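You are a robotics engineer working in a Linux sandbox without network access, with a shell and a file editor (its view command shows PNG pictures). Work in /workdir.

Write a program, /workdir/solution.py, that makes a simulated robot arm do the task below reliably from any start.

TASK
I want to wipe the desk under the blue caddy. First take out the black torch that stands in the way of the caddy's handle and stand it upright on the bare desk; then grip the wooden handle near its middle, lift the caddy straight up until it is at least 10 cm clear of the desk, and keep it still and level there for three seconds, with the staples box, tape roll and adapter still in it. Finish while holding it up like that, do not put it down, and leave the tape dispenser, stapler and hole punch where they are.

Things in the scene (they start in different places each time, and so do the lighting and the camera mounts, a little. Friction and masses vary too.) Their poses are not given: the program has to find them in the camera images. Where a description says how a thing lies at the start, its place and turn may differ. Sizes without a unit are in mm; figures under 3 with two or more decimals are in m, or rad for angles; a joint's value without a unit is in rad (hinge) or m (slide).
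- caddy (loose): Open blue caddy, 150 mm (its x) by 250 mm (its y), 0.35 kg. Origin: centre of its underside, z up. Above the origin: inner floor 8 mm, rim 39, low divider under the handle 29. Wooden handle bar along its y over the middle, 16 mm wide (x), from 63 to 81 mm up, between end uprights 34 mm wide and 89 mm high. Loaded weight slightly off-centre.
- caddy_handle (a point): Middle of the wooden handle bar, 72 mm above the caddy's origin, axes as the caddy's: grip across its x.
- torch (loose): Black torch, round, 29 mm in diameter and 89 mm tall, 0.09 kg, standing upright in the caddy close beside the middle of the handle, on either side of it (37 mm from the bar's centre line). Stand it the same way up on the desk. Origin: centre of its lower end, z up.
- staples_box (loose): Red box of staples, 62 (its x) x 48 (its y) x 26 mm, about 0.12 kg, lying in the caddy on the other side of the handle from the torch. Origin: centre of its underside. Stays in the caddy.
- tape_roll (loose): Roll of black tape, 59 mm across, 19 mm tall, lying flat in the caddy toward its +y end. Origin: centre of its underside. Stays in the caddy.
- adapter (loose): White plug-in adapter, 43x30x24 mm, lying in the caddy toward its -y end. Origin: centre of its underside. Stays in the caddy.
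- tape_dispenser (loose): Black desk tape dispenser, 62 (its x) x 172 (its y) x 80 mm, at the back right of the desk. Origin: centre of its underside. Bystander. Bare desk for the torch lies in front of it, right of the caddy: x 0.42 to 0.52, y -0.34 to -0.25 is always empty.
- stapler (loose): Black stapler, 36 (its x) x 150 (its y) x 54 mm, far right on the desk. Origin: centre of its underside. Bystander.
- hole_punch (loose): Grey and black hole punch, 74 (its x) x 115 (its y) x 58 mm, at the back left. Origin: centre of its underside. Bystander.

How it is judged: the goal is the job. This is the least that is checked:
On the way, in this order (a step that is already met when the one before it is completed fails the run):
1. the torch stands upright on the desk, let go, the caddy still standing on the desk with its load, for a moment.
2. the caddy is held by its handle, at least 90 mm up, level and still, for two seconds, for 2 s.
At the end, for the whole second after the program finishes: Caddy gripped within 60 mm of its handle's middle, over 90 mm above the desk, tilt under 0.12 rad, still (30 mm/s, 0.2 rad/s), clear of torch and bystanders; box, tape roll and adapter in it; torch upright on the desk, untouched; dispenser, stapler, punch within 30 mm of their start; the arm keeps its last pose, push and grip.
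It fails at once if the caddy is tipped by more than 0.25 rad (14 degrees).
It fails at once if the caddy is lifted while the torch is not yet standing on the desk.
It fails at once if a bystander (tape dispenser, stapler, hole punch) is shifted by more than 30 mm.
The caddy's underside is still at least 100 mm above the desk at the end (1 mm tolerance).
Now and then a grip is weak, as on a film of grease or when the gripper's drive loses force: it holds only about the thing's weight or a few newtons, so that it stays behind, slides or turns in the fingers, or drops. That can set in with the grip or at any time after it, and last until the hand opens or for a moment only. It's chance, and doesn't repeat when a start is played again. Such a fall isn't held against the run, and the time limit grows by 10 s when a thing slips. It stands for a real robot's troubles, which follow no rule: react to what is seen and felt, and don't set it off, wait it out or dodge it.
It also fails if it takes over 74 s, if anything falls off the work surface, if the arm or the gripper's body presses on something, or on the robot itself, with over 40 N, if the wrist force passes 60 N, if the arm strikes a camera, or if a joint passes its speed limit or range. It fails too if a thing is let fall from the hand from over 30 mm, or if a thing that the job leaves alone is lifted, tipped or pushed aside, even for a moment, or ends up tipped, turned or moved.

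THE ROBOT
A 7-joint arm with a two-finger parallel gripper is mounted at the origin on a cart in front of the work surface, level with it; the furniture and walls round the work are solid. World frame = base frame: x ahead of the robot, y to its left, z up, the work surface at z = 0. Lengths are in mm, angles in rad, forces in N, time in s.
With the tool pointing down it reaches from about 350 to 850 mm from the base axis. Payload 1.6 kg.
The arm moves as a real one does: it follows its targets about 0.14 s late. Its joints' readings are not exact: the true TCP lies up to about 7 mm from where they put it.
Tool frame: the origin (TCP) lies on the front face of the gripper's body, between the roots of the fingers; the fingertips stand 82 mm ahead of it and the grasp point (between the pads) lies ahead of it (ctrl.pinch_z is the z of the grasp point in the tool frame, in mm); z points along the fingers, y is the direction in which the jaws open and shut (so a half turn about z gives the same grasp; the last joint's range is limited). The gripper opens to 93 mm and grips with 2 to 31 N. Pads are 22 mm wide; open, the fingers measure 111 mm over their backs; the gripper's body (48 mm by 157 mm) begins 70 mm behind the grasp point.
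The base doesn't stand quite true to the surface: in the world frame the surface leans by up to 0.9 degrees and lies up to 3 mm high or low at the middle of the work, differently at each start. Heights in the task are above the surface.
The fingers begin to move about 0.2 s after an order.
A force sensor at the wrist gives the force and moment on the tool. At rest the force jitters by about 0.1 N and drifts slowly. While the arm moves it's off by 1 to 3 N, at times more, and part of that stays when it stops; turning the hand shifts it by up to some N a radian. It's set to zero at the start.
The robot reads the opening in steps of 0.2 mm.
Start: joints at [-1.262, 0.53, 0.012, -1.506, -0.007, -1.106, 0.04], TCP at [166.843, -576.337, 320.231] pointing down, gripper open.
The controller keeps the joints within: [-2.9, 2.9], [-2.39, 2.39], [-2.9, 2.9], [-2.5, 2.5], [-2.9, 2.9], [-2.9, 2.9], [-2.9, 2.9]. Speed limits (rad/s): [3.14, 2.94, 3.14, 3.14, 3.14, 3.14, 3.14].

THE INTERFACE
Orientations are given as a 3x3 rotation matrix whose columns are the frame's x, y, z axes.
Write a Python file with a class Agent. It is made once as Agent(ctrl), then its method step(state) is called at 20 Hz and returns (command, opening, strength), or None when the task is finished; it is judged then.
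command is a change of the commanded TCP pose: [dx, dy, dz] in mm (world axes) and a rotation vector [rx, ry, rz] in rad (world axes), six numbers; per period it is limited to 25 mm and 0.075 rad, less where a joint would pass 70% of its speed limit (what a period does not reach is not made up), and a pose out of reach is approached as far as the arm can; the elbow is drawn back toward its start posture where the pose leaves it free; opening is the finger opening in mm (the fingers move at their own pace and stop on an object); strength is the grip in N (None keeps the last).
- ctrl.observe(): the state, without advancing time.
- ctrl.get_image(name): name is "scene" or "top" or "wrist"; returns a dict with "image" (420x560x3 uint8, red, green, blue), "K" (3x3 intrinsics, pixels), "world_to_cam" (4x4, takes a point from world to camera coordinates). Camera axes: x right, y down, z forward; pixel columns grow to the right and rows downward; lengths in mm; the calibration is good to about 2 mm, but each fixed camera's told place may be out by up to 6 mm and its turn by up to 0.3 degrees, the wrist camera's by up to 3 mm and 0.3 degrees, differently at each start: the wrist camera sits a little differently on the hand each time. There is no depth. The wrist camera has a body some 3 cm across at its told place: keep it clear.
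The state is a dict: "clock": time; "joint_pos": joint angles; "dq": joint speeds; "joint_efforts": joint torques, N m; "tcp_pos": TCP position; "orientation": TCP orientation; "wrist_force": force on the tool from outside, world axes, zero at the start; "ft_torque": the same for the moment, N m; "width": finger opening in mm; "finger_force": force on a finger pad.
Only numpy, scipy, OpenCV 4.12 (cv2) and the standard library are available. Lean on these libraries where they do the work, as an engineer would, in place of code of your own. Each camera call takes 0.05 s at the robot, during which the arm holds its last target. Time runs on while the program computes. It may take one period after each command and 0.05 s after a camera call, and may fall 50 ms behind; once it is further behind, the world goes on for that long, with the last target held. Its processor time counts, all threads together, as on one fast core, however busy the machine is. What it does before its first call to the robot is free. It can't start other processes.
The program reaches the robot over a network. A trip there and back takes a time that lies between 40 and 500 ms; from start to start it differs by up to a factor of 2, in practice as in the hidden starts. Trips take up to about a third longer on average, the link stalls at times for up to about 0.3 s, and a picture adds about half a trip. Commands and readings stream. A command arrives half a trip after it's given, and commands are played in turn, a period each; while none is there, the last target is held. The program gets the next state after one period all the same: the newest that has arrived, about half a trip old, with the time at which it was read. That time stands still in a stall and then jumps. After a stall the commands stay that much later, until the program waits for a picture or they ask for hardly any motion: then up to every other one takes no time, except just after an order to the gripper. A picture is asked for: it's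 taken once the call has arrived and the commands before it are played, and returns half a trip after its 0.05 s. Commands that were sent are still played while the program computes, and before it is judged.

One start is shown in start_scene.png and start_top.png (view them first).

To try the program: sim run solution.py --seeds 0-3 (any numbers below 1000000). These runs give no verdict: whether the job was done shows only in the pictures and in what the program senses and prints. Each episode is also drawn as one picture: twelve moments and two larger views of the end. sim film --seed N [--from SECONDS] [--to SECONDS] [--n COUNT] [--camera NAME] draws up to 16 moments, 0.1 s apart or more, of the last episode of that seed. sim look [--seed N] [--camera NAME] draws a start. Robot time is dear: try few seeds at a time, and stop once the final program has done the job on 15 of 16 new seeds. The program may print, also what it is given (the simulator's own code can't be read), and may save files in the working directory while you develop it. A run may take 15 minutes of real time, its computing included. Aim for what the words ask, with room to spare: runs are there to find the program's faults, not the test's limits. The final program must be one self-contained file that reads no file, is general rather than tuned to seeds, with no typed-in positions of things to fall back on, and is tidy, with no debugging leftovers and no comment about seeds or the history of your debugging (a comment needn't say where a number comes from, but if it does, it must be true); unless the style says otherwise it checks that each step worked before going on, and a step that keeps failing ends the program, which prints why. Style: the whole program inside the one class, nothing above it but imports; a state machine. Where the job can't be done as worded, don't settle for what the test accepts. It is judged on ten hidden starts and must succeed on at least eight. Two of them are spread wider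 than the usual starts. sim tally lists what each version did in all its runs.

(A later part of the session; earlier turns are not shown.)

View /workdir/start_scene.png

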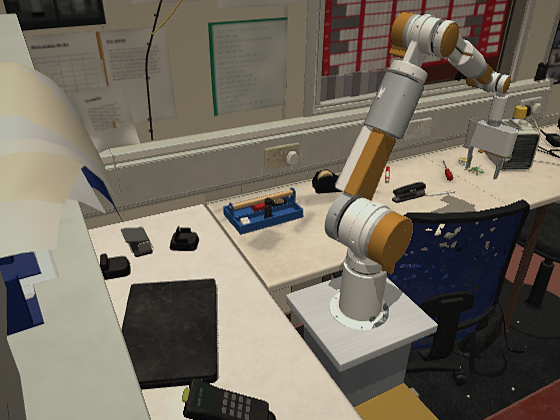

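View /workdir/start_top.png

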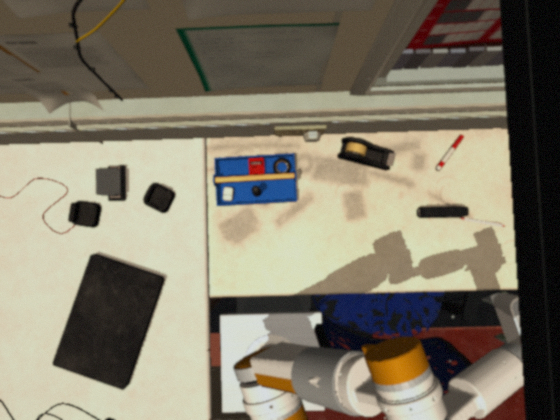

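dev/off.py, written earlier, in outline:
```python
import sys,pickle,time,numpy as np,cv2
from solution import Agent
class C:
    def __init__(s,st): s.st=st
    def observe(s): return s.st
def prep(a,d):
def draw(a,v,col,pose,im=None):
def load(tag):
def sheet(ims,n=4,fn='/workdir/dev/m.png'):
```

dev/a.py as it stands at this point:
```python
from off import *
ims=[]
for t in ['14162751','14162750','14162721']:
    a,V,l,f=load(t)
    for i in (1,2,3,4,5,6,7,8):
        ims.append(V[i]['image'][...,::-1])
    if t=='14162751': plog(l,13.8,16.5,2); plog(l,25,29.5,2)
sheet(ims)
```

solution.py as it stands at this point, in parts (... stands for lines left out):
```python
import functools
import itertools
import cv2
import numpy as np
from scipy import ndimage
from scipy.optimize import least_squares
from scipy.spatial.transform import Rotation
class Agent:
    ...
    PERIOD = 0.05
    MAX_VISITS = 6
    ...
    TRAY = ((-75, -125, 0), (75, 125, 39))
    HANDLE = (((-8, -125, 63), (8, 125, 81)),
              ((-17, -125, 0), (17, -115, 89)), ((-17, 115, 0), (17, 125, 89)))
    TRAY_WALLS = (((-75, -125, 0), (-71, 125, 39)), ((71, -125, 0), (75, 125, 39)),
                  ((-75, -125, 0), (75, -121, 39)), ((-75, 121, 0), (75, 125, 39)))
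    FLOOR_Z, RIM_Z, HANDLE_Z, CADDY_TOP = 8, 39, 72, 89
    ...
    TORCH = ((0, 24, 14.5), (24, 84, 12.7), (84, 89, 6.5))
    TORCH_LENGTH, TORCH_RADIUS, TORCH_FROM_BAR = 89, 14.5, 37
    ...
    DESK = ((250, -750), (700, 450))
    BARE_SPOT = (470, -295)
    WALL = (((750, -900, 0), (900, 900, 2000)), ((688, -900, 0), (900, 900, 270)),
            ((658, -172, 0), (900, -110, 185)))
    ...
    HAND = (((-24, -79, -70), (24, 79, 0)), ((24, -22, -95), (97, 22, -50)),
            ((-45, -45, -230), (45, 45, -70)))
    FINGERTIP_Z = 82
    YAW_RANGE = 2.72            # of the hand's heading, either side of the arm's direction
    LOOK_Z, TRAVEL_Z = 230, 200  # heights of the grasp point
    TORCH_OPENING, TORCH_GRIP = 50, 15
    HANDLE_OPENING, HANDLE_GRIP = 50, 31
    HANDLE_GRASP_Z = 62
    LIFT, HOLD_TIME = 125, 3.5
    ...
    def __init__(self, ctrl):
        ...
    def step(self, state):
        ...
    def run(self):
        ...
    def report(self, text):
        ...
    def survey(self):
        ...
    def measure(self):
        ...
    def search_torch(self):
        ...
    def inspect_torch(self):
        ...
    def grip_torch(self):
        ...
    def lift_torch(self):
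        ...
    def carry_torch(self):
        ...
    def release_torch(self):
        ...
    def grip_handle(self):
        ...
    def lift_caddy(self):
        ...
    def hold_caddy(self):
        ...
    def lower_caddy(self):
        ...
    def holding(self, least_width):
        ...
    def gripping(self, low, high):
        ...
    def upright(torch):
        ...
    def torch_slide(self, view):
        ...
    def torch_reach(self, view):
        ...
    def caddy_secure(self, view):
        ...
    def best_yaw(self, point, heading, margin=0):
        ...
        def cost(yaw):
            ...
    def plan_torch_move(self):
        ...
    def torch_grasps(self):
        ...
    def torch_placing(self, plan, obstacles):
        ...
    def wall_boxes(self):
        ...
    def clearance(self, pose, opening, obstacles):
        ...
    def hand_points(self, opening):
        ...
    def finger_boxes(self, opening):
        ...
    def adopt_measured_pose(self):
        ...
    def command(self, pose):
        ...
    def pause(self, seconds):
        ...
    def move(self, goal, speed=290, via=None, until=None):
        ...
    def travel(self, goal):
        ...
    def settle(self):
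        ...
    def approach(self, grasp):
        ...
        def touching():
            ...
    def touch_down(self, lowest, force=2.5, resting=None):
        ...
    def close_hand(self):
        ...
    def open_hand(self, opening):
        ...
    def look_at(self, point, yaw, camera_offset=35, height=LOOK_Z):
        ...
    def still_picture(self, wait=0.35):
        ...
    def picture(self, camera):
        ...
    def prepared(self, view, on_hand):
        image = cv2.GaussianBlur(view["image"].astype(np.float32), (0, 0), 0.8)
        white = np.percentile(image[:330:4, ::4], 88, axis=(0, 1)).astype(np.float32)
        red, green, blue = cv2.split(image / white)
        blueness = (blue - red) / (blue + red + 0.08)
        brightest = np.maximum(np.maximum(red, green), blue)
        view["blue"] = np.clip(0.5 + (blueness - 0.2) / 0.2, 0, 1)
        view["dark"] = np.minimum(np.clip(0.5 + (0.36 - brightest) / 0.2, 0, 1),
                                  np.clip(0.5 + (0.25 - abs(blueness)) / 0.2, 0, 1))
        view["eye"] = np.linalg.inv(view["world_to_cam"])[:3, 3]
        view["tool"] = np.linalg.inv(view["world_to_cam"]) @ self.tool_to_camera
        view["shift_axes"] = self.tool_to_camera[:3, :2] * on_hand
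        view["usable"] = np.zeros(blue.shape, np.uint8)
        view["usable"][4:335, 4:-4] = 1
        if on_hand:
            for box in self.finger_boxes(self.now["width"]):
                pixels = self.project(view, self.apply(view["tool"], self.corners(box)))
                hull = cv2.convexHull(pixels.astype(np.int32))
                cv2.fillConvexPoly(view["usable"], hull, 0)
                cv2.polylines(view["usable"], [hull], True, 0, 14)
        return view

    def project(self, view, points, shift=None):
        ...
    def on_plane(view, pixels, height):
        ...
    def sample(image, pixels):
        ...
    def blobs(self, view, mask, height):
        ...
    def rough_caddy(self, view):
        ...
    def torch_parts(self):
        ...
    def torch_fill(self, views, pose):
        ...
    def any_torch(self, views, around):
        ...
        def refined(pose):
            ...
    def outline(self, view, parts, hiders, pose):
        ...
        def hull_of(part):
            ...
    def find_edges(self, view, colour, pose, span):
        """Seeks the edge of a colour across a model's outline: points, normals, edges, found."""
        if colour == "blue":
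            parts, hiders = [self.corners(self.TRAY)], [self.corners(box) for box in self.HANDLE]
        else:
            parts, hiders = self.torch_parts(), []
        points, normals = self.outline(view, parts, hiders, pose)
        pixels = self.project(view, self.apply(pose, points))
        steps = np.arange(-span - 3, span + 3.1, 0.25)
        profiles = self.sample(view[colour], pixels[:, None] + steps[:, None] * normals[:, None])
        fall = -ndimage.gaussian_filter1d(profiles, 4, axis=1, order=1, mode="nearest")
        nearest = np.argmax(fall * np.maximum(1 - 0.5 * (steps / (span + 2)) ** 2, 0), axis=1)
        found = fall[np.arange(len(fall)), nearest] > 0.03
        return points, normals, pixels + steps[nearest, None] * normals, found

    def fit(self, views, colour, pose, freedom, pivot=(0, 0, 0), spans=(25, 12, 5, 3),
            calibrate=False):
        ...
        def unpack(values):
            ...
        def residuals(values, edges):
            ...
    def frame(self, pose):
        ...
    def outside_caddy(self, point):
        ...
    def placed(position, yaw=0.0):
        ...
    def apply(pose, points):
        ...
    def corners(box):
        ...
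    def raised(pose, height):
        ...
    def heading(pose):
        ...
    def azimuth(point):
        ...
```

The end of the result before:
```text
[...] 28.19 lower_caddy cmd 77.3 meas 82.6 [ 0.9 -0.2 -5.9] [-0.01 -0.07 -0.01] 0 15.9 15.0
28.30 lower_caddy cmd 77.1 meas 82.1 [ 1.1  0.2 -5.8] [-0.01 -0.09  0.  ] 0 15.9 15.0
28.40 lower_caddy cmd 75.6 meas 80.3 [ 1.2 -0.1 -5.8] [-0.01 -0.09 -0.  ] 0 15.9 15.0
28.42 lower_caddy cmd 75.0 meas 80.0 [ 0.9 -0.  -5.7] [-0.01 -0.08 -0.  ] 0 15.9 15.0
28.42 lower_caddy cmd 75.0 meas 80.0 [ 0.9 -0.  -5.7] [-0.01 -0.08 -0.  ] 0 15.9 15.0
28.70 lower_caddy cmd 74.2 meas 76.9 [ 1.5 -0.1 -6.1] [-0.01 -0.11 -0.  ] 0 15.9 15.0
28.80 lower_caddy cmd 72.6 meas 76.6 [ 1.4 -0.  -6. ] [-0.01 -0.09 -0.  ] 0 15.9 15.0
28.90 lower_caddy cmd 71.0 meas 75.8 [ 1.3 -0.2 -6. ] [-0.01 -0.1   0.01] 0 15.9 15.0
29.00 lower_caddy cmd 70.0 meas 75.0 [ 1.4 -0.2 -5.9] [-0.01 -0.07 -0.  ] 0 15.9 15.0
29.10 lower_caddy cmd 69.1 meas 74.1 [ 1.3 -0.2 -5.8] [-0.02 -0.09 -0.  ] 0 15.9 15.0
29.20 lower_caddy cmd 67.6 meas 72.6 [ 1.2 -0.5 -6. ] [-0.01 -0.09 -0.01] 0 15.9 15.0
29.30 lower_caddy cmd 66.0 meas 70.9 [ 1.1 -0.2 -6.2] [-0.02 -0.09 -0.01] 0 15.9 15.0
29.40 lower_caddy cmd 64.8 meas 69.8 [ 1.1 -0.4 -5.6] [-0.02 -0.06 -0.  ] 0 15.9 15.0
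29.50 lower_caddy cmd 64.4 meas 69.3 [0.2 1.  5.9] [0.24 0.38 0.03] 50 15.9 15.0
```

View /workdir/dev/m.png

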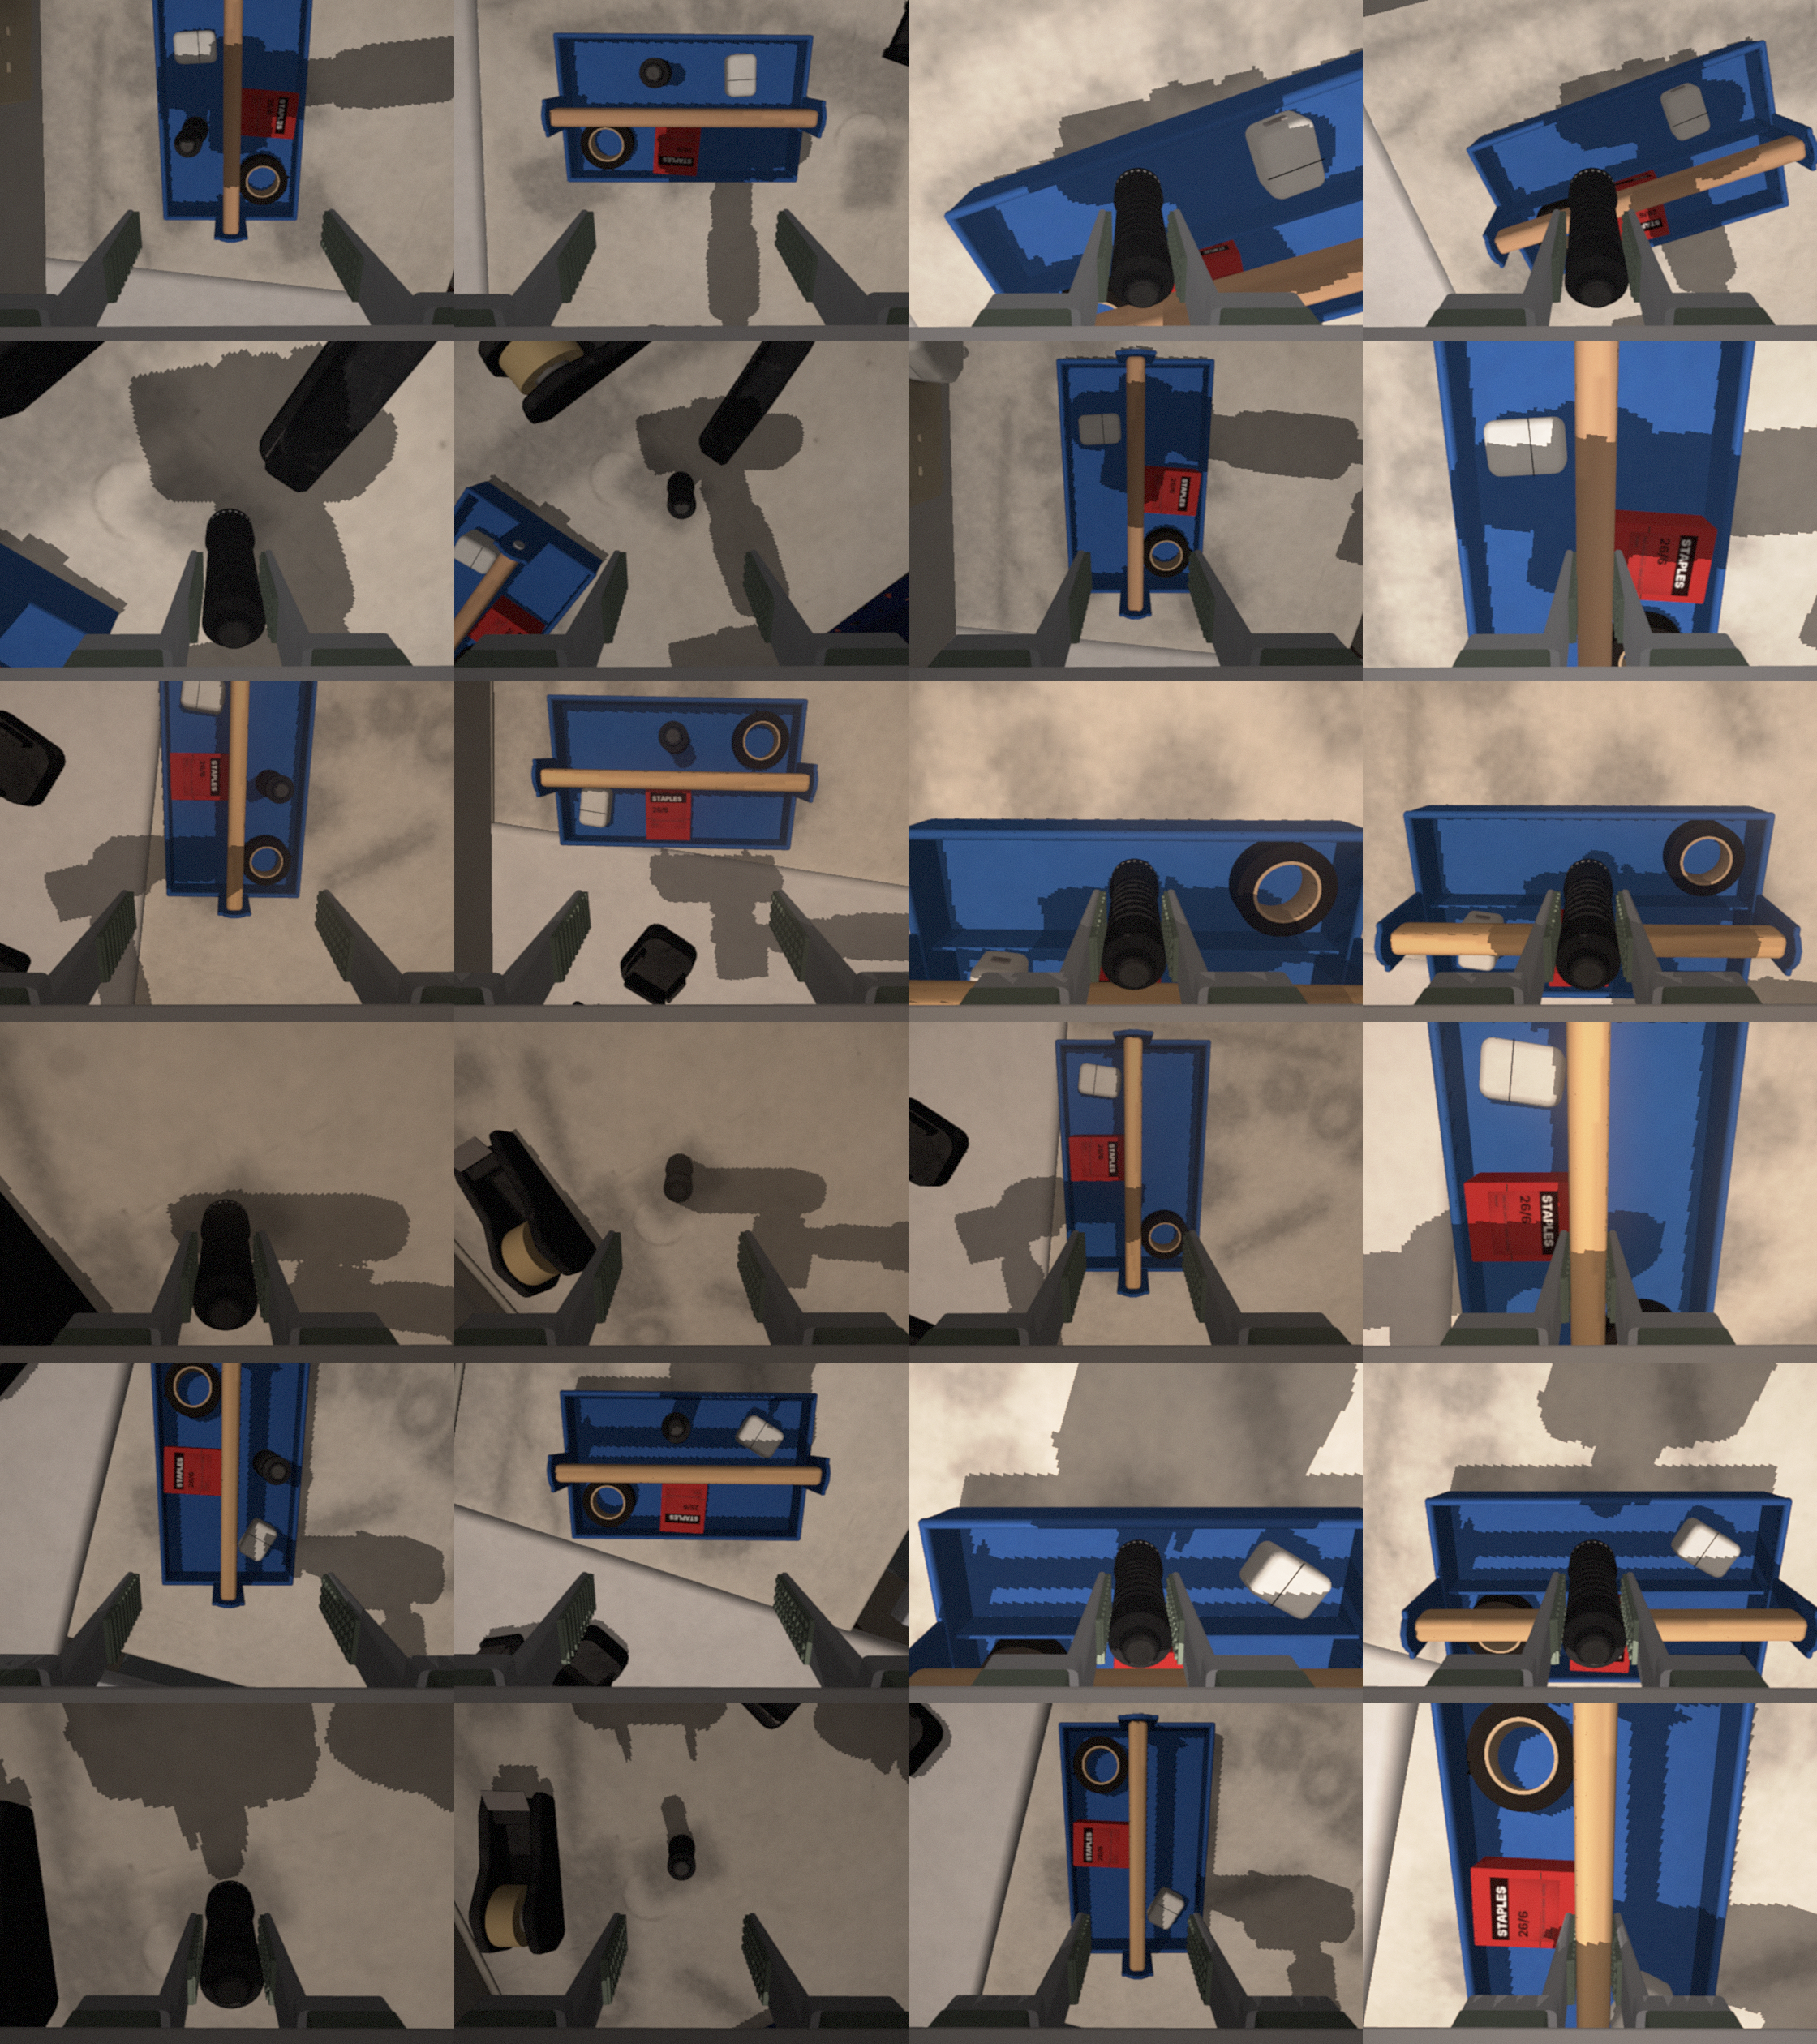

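```bash
cd /workdir; python3 - <<'E'
s=open('solution.py').read()
s=s.replace('''        view["eye"] = np.linalg''','''        view["contrast"] = {"blue": blue - red, "dark": -brightest}
        view["eye"] = np.linalg''')
s=s.replace('''        profiles = self.sample(view[colour], pixels[:, None] + steps[:, None] * normals[:, None])
        fall = -ndimage.gaussian_filter1d(profiles, 4, axis=1, order=1, mode="nearest")
        nearest = np.argmax(fall * np.maximum(1 - 0.5 * (steps / (span + 2)) ** 2, 0), axis=1)
        found = fall[np.arange(len(fall)), nearest] > 0.03
        return points, normals, pixels + steps[nearest, None] * normals, found
''','''        across = pixels[:, None] + steps[:, None] * normals[:, None]
        fall, fine_fall = (
            -ndimage.gaussian_filter1d(self.sample(image, across), 3, order=1, mode="nearest")
            for image in (view[colour], view["contrast"][colour]))
        rough = np.argmax(fall * np.maximum(1 - 0.5 * (steps / (span + 2)) ** 2, 0), axis=1)
        fine = np.argmax(np.where(abs(steps - steps[rough, None]) <= 2, fine_fall, -1), axis=1)
        found = fall[np.arange(len(fall)), rough] > 0.03
        return points, normals, pixels + steps[fine, None] * normals, found
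''')
open('solution.py','w').write(s)
E
cd dev; cat > a.py <<'E'
from off import *
ims=[];R=[]
for t in ['14162751','14162750','14162721']:
    a,V,l,f=load(t)
    c,sh,m=a.fit(V[1:3],'blue',a.caddy,[30,30,10,.02,.02,.3],calibrate=True); print(c[:3,3],sh,m,a.caddy[:3,3],a.camera_shift)
    a.picture=lambda n:V[0]; list(a.survey()); a.caddy=c; a.camera_shift=sh
    print([(b[0][:2,3],b[1][1]) for b in a.bystanders])
    g=f[1][2][0].copy(); g[2,3]=c[2,3]+8
    T,_,m=a.fit(V[1:3],'dark',g,[10,10,0,0,0,0]); print((np.linalg.inv(c)@T)[:3,3],m)
    T2,_,m=a.fit([V[6]],'dark',a.placed((470,-295,a.desk_z)),[10,10,5,0,0,0]); print(T2[:3,3],m)
    a.torch=T;a.torch_guess=T[:2,3]; a.pose=np.r_[0,0,0,a.heading(c),0]
    g=np.r_[T[:2,3],T[2,3]+48,a.heading(c),0]
    print([round(a.clearance(g,50,[o]),1) for o in a.wall_boxes()+a.bystanders+[(c,b) for b in a.HANDLE+a.TRAY_WALLS]])
    a.now=V[3]['st']
    for v,P in((V[1],T),(V[2],T),(V[6],T2),(V[3],T)):
        p,n,e,ff=a.find_edges(v,'dark',P,3); r=((e-a.project(v,a.apply(P,p)))*n).sum(1)
        R+= [(z,rr*np.linalg.norm(v['eye']-a.apply(P,pp))/396) for z,rr,pp in zip(p[ff,2],r[ff],p[ff])]
        u=(a.project(v,a.apply(P,(0,0,45)))*2).astype(int); im=draw(a,v,'dark',P); im=cv2.copyMakeBorder(im,130,130,130,130,0)
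        ims.append(cv2.resize(im[u[1]:u[1]+260,u[0]:u[0]+260],None,fx=1.7,fy=1.7))
R=np.array(R)
for lo,hi in [(-1,.1),(.1,8),(8,16),(16,23.9),(23.9,24.1),(24.1,32),(32,45),(45,60),(60,75),(75,83.9),(83.9,84.1),(84.1,90)]:
    k=(R[:,0]>lo)&(R[:,0]<=hi); print(lo,hi,k.sum(),np.median(R[k,1]).round(2) if k.any() else '')
sheet(ims)
E
python3 a.py
```

View /workdir/dev/m.png

```text
[530.578 -37.726   1.124] [ 2.959 -0.065] 0.9930789166305097 [530.592 -37.756   1.427] [ 2.777 -0.071]
[(array([ 494.316, -402.394]), array([14.114, 72.539, 80.   ])), (array([527.289, 337.969]), array([40.969, 35.462, 80.   ])), (array([595.428, 447.227]), array([27.148, 52.212, 80.   ])), (array([ 634.941, -323.549]), array([79.088, 34.83 , 80.   ]))]
[39.191 26.213  7.819] 0.9071940392881159
[ 468.945 -293.439  -13.091] 0.9627449088919814
[np.float64(84.6), np.float64(22.6), np.float64(64.5), np.float64(251.7), np.float64(219.7), np.float64(320.3), np.float64(164.4), np.float64(16.9), np.float64(74.2), np.float64(36.8), np.float64(99.1), np.float64(21.5), np.float64(112.3), np.float64(60.5)]
[537.519  98.286  -2.771] [2.623 2.44 ] 0.9949957892911216 [537.454  98.255  -3.385] [2.725 2.516]
[(array([ 390.256, -456.483]), array([20.823, 72.777, 80.   ])), (array([517.341, 342.823]), array([40.052, 35.731, 80.   ])), (array([ 627.167, -320.056]), array([80.64 , 34.282, 80.   ]))]
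[-36.375  -1.268   8.144] 0.917571811524675
[ 470.8   -294.413   -4.983] 0.9283186329153723
[np.float64(125.0), np.float64(63.0), np.float64(148.3), np.float64(460.9), np.float64(161.1), np.float64(283.9), np.float64(14.1), np.float64(53.2), np.float64(50.4), np.float64(24.2), np.float64(96.4), np.float64(86.5), np.float64(87.8)]
[487.334  56.68   -2.27 ] [ 3.099 -1.161] 0.9910842265899094 [487.383  56.662  -2.124] [ 2.975 -1.266]
[(array([ 385.068, -447.033]), array([17.581, 74.329, 80.   ])), (array([527.723, 337.554]), array([43.899, 36.134, 80.   ])), (array([635.52 , 353.109]), array([25.644, 14.006, 80.   ])), (array([ 644.522, -312.95 ]), array([79.721, 35.926, 80.   ]))]
[-40.271 -11.73    8.439] 0.9119725628241436
[ 471.944 -293.655  -17.569] 0.9634499006977657
[np.float64(156.5), np.float64(94.5), np.float64(137.3), np.float64(361.9), np.float64(189.4), np.float64(256.8), np.float64(253.7), np.float64(17.5), np.float64(44.5), np.float64(60.7), np.float64(20.9), np.float64(100.0), np.float64(75.5), np.float64(98.9)]
-1 0.1 142 -0.23
0.1 8 16 0.33
8 16 14 -0.35
16 23.9 9 0.42
23.9 24.1 67 -0.22
24.1 32 0 
32 45 0 
45 60 1 -0.38
60 75 12 0.0
75 83.9 8 0.09
83.9 84.1 208 -0.18
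84.1 90 0
```

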